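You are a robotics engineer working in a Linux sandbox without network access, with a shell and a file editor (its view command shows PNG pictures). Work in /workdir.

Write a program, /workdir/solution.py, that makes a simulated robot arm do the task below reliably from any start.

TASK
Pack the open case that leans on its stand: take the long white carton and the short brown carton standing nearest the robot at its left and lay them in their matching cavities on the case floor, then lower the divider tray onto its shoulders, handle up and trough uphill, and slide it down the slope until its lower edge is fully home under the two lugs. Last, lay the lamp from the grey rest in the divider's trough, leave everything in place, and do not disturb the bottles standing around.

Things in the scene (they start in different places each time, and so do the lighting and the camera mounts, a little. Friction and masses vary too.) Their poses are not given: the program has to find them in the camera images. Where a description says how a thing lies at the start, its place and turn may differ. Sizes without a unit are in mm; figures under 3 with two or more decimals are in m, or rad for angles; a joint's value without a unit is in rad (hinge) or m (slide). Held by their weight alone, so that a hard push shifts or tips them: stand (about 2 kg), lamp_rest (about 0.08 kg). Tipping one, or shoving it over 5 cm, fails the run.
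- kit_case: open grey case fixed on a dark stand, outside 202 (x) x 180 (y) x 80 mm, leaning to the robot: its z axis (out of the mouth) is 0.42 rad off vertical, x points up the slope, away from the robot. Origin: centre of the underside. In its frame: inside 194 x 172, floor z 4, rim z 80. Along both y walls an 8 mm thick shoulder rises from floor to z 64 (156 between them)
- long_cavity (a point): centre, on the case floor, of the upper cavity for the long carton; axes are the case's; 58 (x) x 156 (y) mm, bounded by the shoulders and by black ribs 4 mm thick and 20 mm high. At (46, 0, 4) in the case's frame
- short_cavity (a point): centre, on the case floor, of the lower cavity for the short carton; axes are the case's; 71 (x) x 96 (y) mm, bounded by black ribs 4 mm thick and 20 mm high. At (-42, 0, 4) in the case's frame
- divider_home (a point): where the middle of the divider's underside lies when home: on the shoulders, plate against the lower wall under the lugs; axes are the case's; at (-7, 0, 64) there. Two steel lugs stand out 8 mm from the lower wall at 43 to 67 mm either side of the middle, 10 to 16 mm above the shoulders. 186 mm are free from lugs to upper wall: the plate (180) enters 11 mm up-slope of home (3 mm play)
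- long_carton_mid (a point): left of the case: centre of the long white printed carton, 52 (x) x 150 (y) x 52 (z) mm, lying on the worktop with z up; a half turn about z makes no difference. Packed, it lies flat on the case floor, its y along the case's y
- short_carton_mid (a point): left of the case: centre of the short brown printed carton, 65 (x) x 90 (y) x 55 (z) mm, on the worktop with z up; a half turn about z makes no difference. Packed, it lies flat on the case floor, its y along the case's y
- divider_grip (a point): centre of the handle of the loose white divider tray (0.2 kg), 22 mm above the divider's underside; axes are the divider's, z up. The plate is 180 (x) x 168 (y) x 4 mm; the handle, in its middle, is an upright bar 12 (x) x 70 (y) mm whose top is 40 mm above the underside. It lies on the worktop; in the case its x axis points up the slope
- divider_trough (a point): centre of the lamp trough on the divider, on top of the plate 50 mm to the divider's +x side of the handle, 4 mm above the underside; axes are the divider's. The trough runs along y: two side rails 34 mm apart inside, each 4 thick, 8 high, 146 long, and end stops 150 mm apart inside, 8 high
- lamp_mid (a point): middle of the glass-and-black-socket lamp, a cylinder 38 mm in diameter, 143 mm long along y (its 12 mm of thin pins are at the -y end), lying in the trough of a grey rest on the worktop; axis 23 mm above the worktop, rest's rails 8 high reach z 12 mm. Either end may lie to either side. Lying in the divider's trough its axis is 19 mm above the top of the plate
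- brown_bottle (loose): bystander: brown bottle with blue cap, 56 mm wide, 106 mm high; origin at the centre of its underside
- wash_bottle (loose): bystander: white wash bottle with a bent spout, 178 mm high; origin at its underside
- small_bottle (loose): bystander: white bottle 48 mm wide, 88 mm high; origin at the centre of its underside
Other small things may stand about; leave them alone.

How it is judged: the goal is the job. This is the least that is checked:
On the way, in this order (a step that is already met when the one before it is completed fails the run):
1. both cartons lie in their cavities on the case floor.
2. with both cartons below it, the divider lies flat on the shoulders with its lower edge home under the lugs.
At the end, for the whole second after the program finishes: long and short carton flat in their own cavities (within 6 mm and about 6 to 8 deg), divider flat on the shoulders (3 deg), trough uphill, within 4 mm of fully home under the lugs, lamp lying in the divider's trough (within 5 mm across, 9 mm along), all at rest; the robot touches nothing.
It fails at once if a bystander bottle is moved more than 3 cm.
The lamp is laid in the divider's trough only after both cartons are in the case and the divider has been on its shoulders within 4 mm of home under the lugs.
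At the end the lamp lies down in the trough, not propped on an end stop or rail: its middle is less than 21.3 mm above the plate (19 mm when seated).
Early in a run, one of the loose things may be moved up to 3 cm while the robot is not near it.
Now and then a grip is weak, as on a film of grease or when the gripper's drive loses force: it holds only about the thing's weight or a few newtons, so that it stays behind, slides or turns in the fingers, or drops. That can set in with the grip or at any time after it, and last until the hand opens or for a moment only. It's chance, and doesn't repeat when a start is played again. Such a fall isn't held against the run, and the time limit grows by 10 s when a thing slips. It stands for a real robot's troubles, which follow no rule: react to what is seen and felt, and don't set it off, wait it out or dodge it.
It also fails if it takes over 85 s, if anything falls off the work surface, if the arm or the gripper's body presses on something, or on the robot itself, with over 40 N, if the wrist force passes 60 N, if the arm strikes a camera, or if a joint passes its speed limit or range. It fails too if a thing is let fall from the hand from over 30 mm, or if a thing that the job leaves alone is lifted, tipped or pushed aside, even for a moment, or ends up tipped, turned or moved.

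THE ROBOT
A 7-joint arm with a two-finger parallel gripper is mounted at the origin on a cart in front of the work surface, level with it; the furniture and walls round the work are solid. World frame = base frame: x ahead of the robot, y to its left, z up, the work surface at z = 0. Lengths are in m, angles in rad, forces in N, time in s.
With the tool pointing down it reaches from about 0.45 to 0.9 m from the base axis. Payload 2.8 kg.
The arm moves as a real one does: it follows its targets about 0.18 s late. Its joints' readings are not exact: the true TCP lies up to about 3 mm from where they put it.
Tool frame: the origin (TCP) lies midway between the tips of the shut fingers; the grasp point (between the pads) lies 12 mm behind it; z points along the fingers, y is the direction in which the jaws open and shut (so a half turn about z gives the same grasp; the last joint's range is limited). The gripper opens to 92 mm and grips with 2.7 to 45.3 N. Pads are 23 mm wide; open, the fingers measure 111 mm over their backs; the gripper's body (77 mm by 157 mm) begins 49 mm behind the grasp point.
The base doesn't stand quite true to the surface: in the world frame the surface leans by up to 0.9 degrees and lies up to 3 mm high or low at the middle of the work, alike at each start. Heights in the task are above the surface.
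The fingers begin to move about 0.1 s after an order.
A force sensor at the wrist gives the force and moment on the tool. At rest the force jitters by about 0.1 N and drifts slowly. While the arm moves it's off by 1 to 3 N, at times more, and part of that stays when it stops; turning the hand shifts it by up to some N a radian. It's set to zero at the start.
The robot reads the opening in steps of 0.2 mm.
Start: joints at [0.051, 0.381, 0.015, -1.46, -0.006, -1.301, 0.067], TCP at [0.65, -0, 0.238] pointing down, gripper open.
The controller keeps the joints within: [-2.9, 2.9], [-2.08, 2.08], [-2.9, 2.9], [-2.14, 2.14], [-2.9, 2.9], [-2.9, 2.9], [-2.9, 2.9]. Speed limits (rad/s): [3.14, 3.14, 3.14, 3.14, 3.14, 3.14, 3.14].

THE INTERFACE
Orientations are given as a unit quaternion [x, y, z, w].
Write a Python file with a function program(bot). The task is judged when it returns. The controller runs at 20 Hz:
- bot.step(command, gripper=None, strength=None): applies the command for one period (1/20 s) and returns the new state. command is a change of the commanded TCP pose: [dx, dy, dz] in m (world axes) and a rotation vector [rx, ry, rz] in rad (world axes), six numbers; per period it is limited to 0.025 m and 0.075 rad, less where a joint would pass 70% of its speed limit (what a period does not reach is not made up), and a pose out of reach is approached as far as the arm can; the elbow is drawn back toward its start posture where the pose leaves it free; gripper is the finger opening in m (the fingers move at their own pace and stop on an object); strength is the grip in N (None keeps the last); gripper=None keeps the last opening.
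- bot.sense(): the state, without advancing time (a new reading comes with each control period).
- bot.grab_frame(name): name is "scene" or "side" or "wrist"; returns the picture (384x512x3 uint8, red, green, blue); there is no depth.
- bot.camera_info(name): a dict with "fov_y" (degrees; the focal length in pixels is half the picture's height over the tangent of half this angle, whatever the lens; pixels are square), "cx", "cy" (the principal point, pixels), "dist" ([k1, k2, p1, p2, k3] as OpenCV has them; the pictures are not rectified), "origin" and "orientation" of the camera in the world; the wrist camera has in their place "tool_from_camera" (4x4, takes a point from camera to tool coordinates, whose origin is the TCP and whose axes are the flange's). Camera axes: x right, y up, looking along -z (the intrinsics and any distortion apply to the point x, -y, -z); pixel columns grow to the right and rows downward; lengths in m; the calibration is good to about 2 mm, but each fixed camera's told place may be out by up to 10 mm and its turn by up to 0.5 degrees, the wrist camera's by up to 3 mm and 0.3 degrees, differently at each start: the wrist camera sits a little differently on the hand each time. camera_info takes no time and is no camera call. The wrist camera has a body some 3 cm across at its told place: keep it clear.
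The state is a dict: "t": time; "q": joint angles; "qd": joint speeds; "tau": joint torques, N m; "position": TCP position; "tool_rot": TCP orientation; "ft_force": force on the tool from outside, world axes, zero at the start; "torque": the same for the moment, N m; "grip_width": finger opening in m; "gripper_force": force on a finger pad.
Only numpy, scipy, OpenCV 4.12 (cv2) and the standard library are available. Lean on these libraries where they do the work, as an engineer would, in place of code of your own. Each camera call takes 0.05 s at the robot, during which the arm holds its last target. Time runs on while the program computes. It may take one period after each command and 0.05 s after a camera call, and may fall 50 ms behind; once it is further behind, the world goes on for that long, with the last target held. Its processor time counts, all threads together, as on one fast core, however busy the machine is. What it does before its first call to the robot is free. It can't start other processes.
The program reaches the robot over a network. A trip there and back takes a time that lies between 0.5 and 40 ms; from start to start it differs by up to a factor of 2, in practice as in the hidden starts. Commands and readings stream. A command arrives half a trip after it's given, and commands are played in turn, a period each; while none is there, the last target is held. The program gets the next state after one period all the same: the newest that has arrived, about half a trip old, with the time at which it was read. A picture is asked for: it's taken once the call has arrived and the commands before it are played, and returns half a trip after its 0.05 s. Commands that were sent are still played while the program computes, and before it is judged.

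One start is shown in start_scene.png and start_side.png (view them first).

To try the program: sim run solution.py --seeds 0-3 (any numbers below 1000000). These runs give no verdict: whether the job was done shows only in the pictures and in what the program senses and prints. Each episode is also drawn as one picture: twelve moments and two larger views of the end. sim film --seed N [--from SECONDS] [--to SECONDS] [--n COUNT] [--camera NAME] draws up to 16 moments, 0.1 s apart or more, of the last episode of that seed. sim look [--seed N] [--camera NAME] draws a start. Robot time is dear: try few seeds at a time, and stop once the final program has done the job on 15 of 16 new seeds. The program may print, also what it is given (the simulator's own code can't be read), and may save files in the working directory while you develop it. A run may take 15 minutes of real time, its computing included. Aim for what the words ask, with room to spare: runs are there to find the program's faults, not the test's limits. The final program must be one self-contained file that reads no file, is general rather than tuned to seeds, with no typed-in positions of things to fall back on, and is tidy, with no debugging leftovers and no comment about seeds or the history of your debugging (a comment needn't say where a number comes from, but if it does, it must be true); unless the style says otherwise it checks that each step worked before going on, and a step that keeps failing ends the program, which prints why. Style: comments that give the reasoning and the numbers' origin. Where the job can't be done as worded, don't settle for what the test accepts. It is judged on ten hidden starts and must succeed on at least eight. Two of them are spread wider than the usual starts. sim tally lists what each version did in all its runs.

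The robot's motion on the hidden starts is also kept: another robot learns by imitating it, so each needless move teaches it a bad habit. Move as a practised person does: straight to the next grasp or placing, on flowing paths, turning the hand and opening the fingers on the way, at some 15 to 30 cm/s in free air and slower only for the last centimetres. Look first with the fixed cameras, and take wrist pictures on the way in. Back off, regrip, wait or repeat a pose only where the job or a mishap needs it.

View /workdir/start_scene.png

View /workdir/start_side.png

```bash
cd /workdir; ls -la; sim --help; sim run --help; sim look --help; sim film --help; nproc; python3 -V
```

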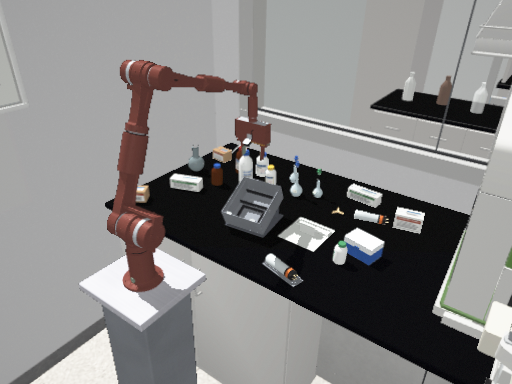

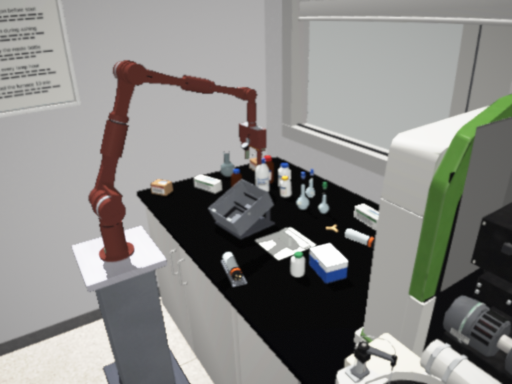

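```text
total 464
drwxr-xr-x  3 agent agent   4096 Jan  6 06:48 .
drwxr-xr-x 23 root  root    4096 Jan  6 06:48 ..
drwxr-xr-x  2 agent agent   4096 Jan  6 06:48 pics
-rw-r--r--  1 agent agent 246209 Jan  1  1970 start_scene.png
-rw-r--r--  1 agent agent 210272 Jan  1  1970 start_side.png
usage: sim [-h] {run,look,film,tally} ...

positional arguments:
  {run,look,film,tally}

options:
  -h, --help            show this help message and exit
usage: sim run [-h] [--seeds SEEDS] [--film] program

positional arguments:
  program

options:
  -h, --help     show this help message and exit
  --seeds SEEDS
  --film
usage: sim look [-h] [--seed SEED] [--camera CAMERA]

options:
  -h, --help       show this help message and exit
  --seed SEED
  --camera CAMERA
usage: sim film [-h] [--seed SEED] [--from START] [--to STOP] [--n N]
                [--camera CAMERA]

options:
  -h, --help       show this help message and exit
  --seed SEED
  --from START
  --to STOP
  --n N
  --camera CAMERA
4
Python 3.13.15
```

```bash
cd /workdir; mkdir -p d; cat > probe.py <<'E'
import numpy as np, cv2, pickle, time, os
def program(bot):
    d={}
    for n in ('scene','side','wrist'):
        d[n]=(bot.grab_frame(n),bot.camera_info(n))
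        print(n,d[n][1])
    d['s']=bot.sense(); print(d['s'])
    k=len([f for f in os.listdir('d') if f.startswith('start')])
    pickle.dump(d,open('d/start%d.pkl'%k,'wb'))
E
sim run probe.py --seeds 0-0; ls d pics; sim look --seed 1; sim look --seed 1 --camera wrist; python3 -c "import cv2,scipy,numpy;print(cv2.__version__,scipy.__version__,numpy.__version__)"; pip list 2>/dev/null
```

```text
seed 0: ran (1.51 s)
  peaks (forces smoothed over 0.04 s; joint_speed as a share of its limit): {'wrist_N': 0.01, 'joint_speed': 0.0}
  printed:
    scene {'fov_y': 49.73317306826304, 'cx': 256.2698755380294, 'cy': 193.28620500988552, 'dist': array([0.03822482, 0.        , 0.        , 0.        , 0.        ]), 'origin': array([-0.68914468, -0.97902182,  0.98400619]), 'orientation': array([ 0.44889421, -0.22269393, -0.4158001 ,  0.75895434])}
    side {'fov_y': 52.518656876546636, 'cx': 256.0946856352671, 'cy': 197.7156812806092, 'dist': array([-0.08305208,  0.        ,  0.        ,  0.        ,  0.        ]), 'origin': array([-0.21272745, -1.38452748,  0.85573139]), 'orientation': array([ 0.50835257, -0.13390256, -0.24691478,  0.81405212])}
    wrist {'fov_y': 71.58233189254184, 'cx': 258.123686546378, 'cy': 188.73776599783707, 'dist': array([0.01389207, 0.        , 0.        , 0.        , 0.        ]), 'tool_from_camera': array([[-3.40147227e-05,  9.64591302e-01,  2.63749160e-01,
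             7.05477288e-02],
           [ 9.99999969e-01,  9.82109261e-05, -2.30213751e-04,
            -1.60612494e-02],
           [-2.47965231e-04,  2.63749144e-01, -9.64591275e-01,
            -1.43730359e-01],
           [ 0.00000000e+00,  0.00000000e+00,  0.00000000e+00,
             1.00000000e+00]])}
    {'t': 0.2, 'q': array([ 0.04957044,  0.3808876 ,  0.01766156, -1.46255125, -0.00307525,
           -1.29834051,  0.06762724]), 'qd': array([ 1.35950938e-04,  3.00593871e-04, -7.04876824e-05,  2.54007554e-04,
            6.87139585e-04,  6.75275876e-04,  2.92539493e-04]), 'tau': array([-8.82242680e-03, -2.46963174e+01, -8.64315442e-01,  9.80737899e+00,
           -5.41191385e-01, -4.58322646e-03, -2.75762903e-03]), 'position': array([0.64968101, 0.00099828, 0.23705411]), 'tool_rot': array([ 9.99998288e-01, -4.16270639e-04, -1.85200842e-04, -1.79340663e-03]), 'ft_force': array([-0.10805945, -0.02768464, -0.11231195]), 'torque': array([-0.00338351,  0.00656836,  0.01274409]), 'gripper_force': 0.0, 'grip_width': 0.091524}
1 run
d:
start0.pkl

pics:
picture: /workdir/pics/look_1.png
picture: /workdir/pics/look_2.png
4.12.0 1.16.1 2.3.5
```

```bash
cd /workdir; sed -i 's/print(n,d\[n\]\[1\])/pass/; s/; print(d\[.s.\])//' probe.py; for i in 1 2 3 4 5 6 7 8 9 10 11; do sim run probe.py --seeds $i-$i >/dev/null; done; ls d pics; cat > v.py <<'E'
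import pickle,cv2,numpy as np
D=[pickle.load(open(f'd/start{i}.pkl','rb')) for i in range(12)]
def sv(n,im): cv2.imwrite('pics/'+n+'.png',im[...,::-1])
sv('a',cv2.resize(D[0]['scene'][0][130:310,100:440],None,fx=4,fy=4,interpolation=cv2.INTER_CUBIC))
sv('b',np.vstack([np.hstack([cv2.resize(D[i*3+j]['scene'][0][120:320,90:430],None,fx=1.8,fy=1.8) for j in range(3)]) for i in range(4)]))
sv('c',np.vstack([np.hstack([D[i*3+j]['wrist'][0] for j in range(3)]) for i in range(4)]))
sv('e',np.vstack([np.hstack([cv2.resize(D[i*3+j]['side'][0][120:320,90:430],None,fx=1.8,fy=1.8) for j in range(3)]) for i in range(4)]))
for d in D: print(d['scene'][1]['origin'],d['scene'][1]['fov_y'],d['side'][1]['origin'],d['wrist'][1]['fov_y'],d['wrist'][1]['tool_from_camera'][:3,3])
E
python3 v.py
```

View /workdir/pics/a.png

View /workdir/pics/b.png

View /workdir/pics/c.png

View /workdir/pics/e.png

```text
d:
start0.pkl
start1.pkl
start10.pkl
start11.pkl
start2.pkl
start3.pkl
start4.pkl
start5.pkl
start6.pkl
start7.pkl
start8.pkl
start9.pkl

pics:
look_1.png
look_2.png
[-0.68914468 -0.97902182  0.98400619] 49.73317306826304 [-0.21272745 -1.38452748  0.85573139] 71.58233189254184 [ 0.07054773 -0.01606125 -0.14373036]
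[-0.67126069 -0.95947511  0.98251164] 49.73317306826304 [-0.19472172 -1.37983606  0.8791556 ] 71.58233189254184 [ 0.07054747 -0.01605891 -0.14372944]
[-0.69502975 -0.97607601  0.9886964 ] 49.73317306826304 [-0.18859218 -1.38244533  0.87488138] 71.58233189254184 [ 0.07055018 -0.01606177 -0.14372568]
[-0.68411631 -0.96347465  0.99304407] 49.73317306826304 [-0.21297941 -1.38312796  0.87260243] 71.58233189254184 [ 0.07054799 -0.01606177 -0.14373014]
[-0.67785927 -0.95380463  1.00780756] 49.73317306826304 [-0.20587952 -1.3799392   0.87997762] 71.58233189254184 [ 0.0705467  -0.01605678 -0.14372969]
[-0.68034015 -0.94883612  0.98334422] 49.73317306826304 [-0.1861245  -1.39048073  0.8671926 ] 71.58233189254184 [ 0.07055031 -0.01606351 -0.14372649]
[-0.67015151 -0.94765978  1.00838403] 49.73317306826304 [-0.21115872 -1.38569988  0.88308902] 71.58233189254184 [ 0.07054734 -0.01605954 -0.14373011]
[-0.70421812 -0.9690778   0.9785939 ] 49.73317306826304 [-0.21195011 -1.40133114  0.85250114] 71.58233189254184 [ 0.07054541 -0.01605486 -0.14373111]
[-0.70148325 -0.95708131  1.00154088] 49.73317306826304 [-0.18508063 -1.37854395  0.87514012] 71.58233189254184 [ 0.07054958 -0.01606198 -0.14372704]
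[-0.69507284 -0.94468024  0.98259208] 49.73317306826304 [-0.19462261 -1.40295175  0.86117419] 71.58233189254184 [ 0.07055135 -0.0160593  -0.14372175]
[-0.70239109 -0.95425039  0.98187027] 49.73317306826304 [-0.19841412 -1.36082187  0.85792514] 71.58233189254184 [ 0.07054851 -0.01606025 -0.14372816]
[-0.70233355 -0.95412446  1.00193012] 49.73317306826304 [-0.20591915 -1.38755317  0.86506144] 71.58233189254184 [ 0.07054858 -0.01605745 -0.14372627]
```

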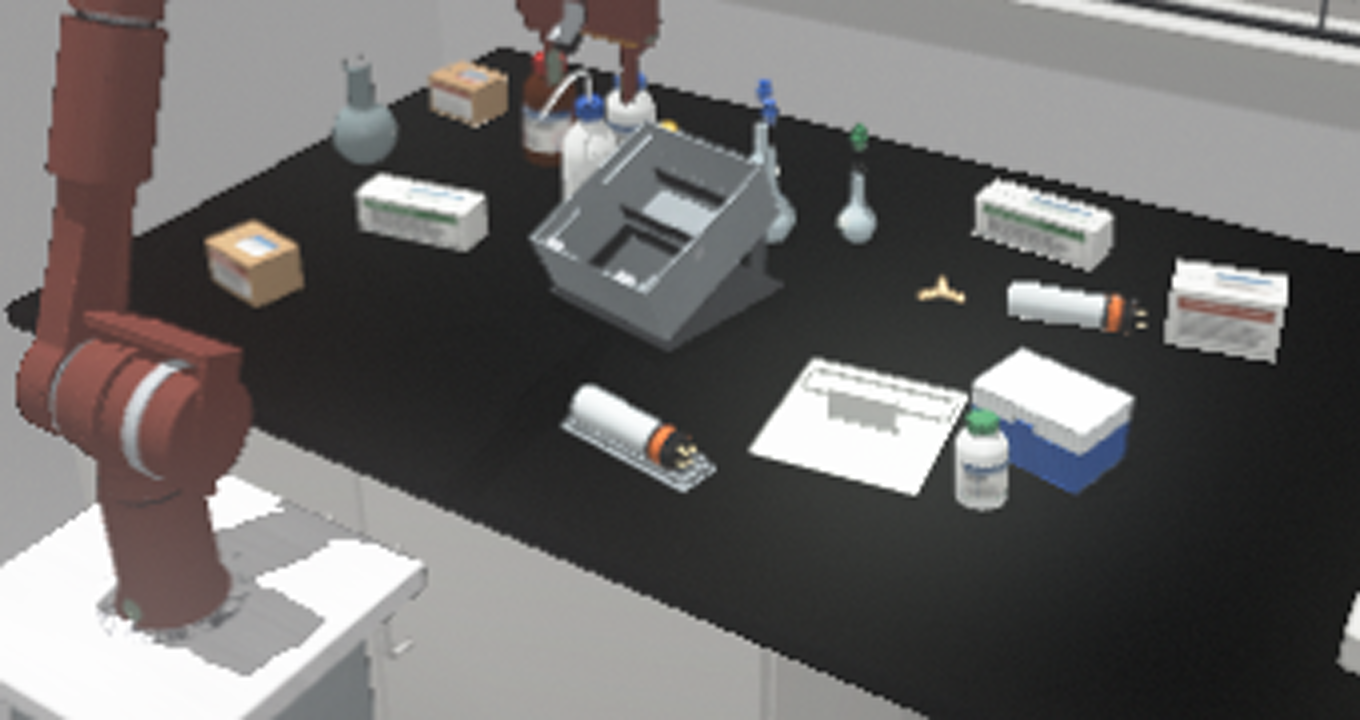

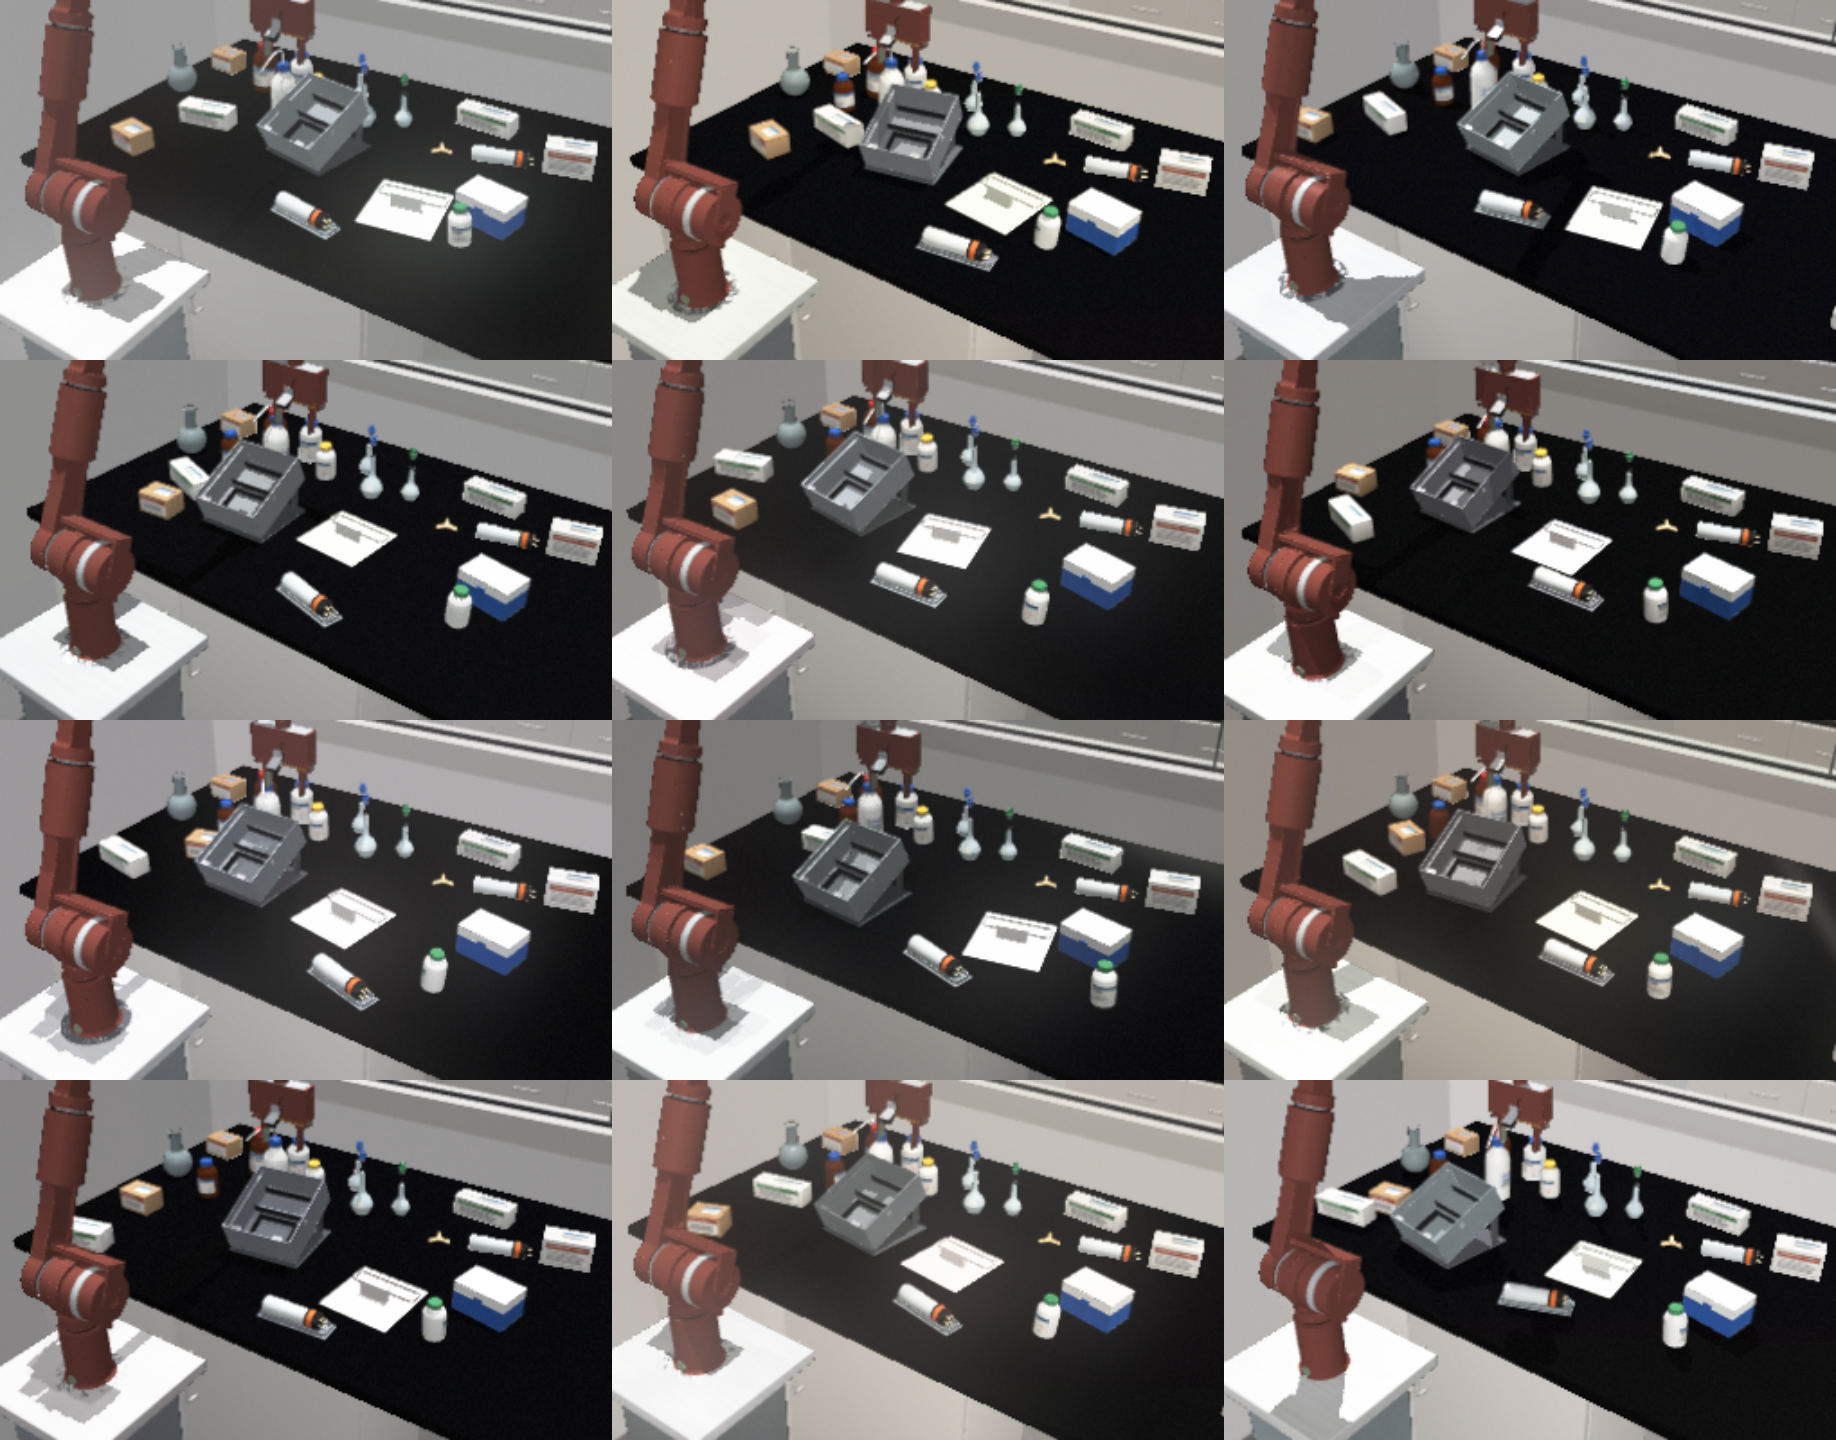

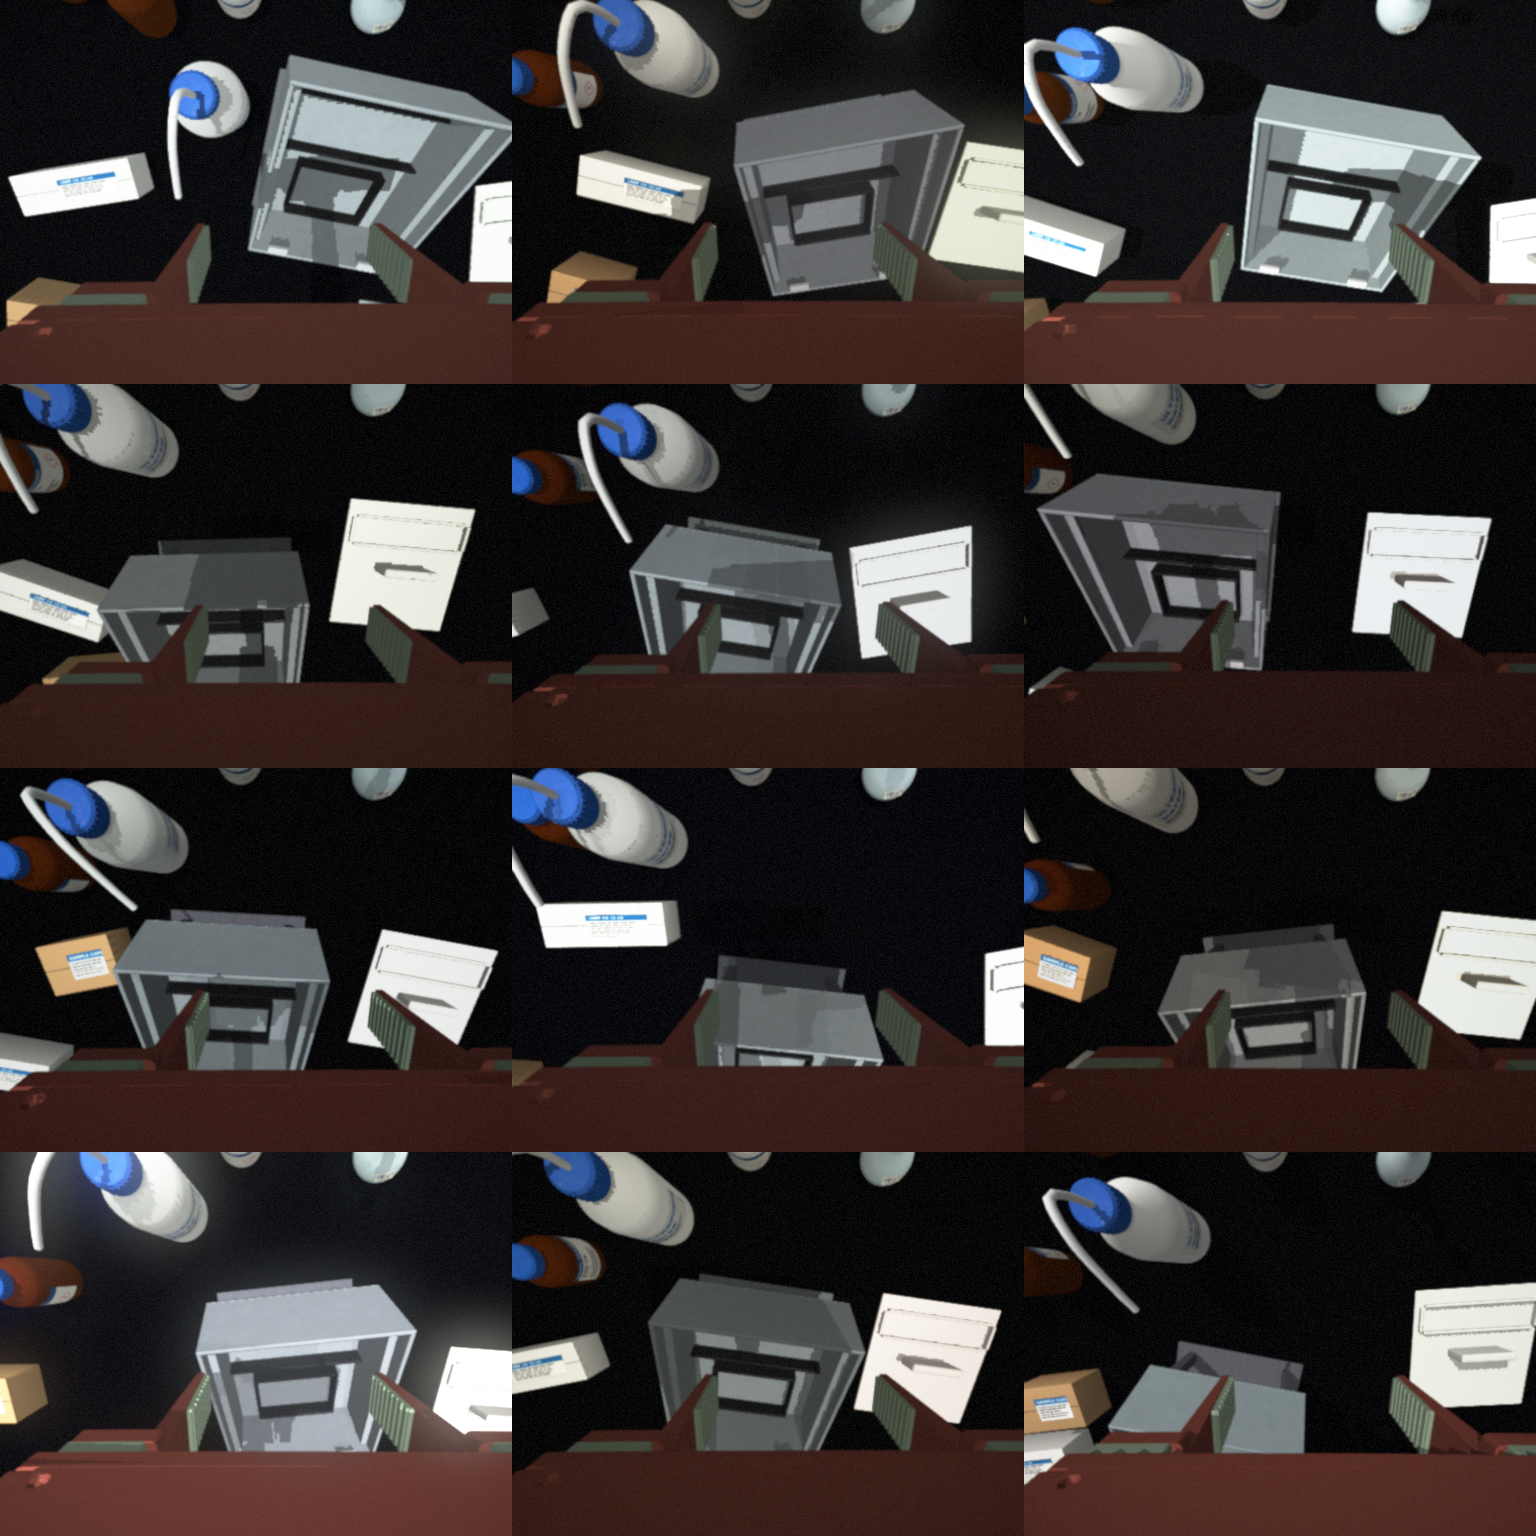

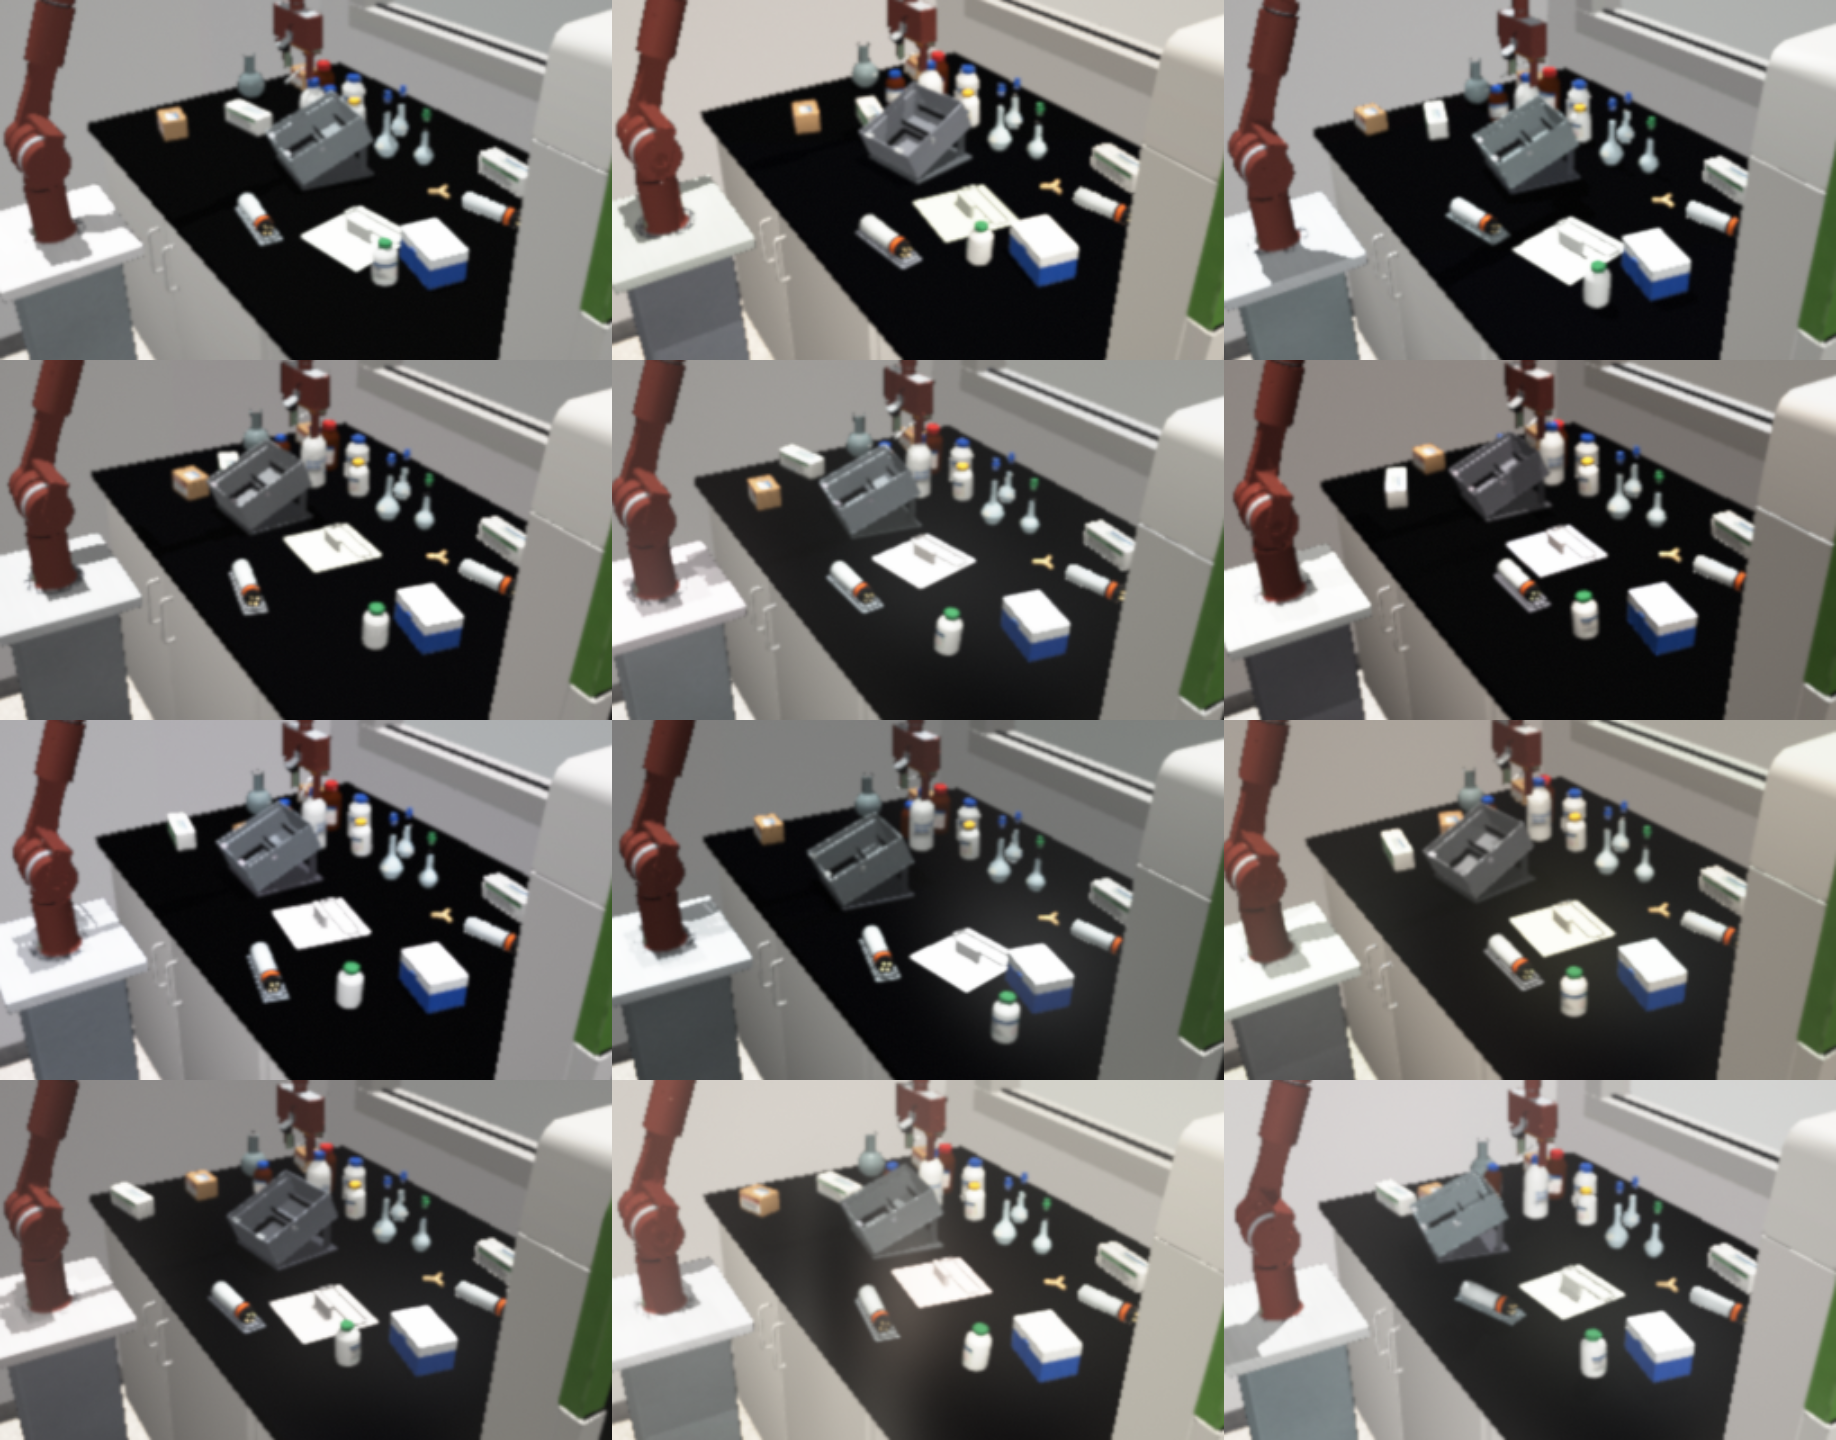

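```bash
cd /workdir; cat > v2.py <<'E'
import pickle,cv2,numpy as np
from scipy.spatial.transform import Rotation as Ro
D=[pickle.load(open(f'd/start{i}.pkl','rb')) for i in range(12)]
def sv(n,im): cv2.imwrite('pics/'+n+'.png',im[...,::-1])
def proj(P,info,s):
    if 'origin' in info: R=Ro.from_quat(info['orientation']).as_matrix();t=info['origin']
    else:
        T=np.eye(4);T[:3,:3]=Ro.from_quat(s['tool_rot']).as_matrix();T[:3,3]=s['position'];T=T@info['tool_from_camera'];R=T[:3,:3];t=T[:3,3]
    c=(P-t)@R*[1,-1,-1];x=c[...,:2]/c[...,2:];x=x*(1+info['dist'][0]*(x**2).sum(-1,keepdims=True))
    return x*192/np.tan(np.radians(info['fov_y']/2))+[info['cx'],info['cy']]
X,Y=np.meshgrid(np.arange(1.0,.2,-.002),np.arange(.7,-.6,-.002),indexing='ij')
o=[]
for d in D:
    uv=proj(np.dstack([X,Y,X*0+.025]),d['scene'][1],d['s']).astype('f4')
    im=cv2.remap(d['scene'][0],uv,None,cv2.INTER_LINEAR);im[::50]=(0,120,0);im[:,::50]=(0,120,0);im[:,350]=255;im[250]=255;o.append(im)
    print(d['s']['q'].round(4),d['s']['position'].round(4))
sv('a',np.vstack([np.hstack(o[i*3:i*3+3]) for i in range(4)]))
E
python3 v2.py
```

View /workdir/pics/a.png

```text
[ 0.0496  0.3809  0.0177 -1.4626 -0.0031 -1.2983  0.0676] [0.6497 0.001  0.2371]
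[ 0.0496  0.3809  0.0177 -1.4626 -0.0031 -1.2983  0.0676] [0.6497 0.001  0.2371]
[ 0.0496  0.3809  0.0177 -1.4626 -0.0031 -1.2983  0.0676] [0.6497 0.001  0.2371]
[ 0.0496  0.3809  0.0177 -1.4626 -0.0031 -1.2983  0.0676] [0.6497 0.001  0.2371]
[ 0.0496  0.3809  0.0177 -1.4625 -0.0031 -1.2983  0.0676] [0.6497 0.001  0.2371]
[ 0.0496  0.3809  0.0177 -1.4625 -0.0031 -1.2983  0.0676] [0.6497 0.001  0.2371]
[ 0.0496  0.3809  0.0177 -1.4625 -0.0031 -1.2983  0.0676] [0.6497 0.001  0.2371]
[ 0.0496  0.3809  0.0177 -1.4625 -0.0031 -1.2983  0.0676] [0.6497 0.001  0.2371]
[ 0.0496  0.3809  0.0177 -1.4626 -0.0031 -1.2983  0.0676] [0.6497 0.001  0.2371]
[ 0.0496  0.3809  0.0177 -1.4625 -0.0031 -1.2983  0.0676] [0.6497 0.001  0.2371]
[ 0.0496  0.3809  0.0177 -1.4626 -0.0031 -1.2983  0.0676] [0.6497 0.001  0.2371]
[ 0.0496  0.3809  0.0177 -1.4626 -0.0031 -1.2983  0.0676] [0.6497 0.001  0.2371]
```

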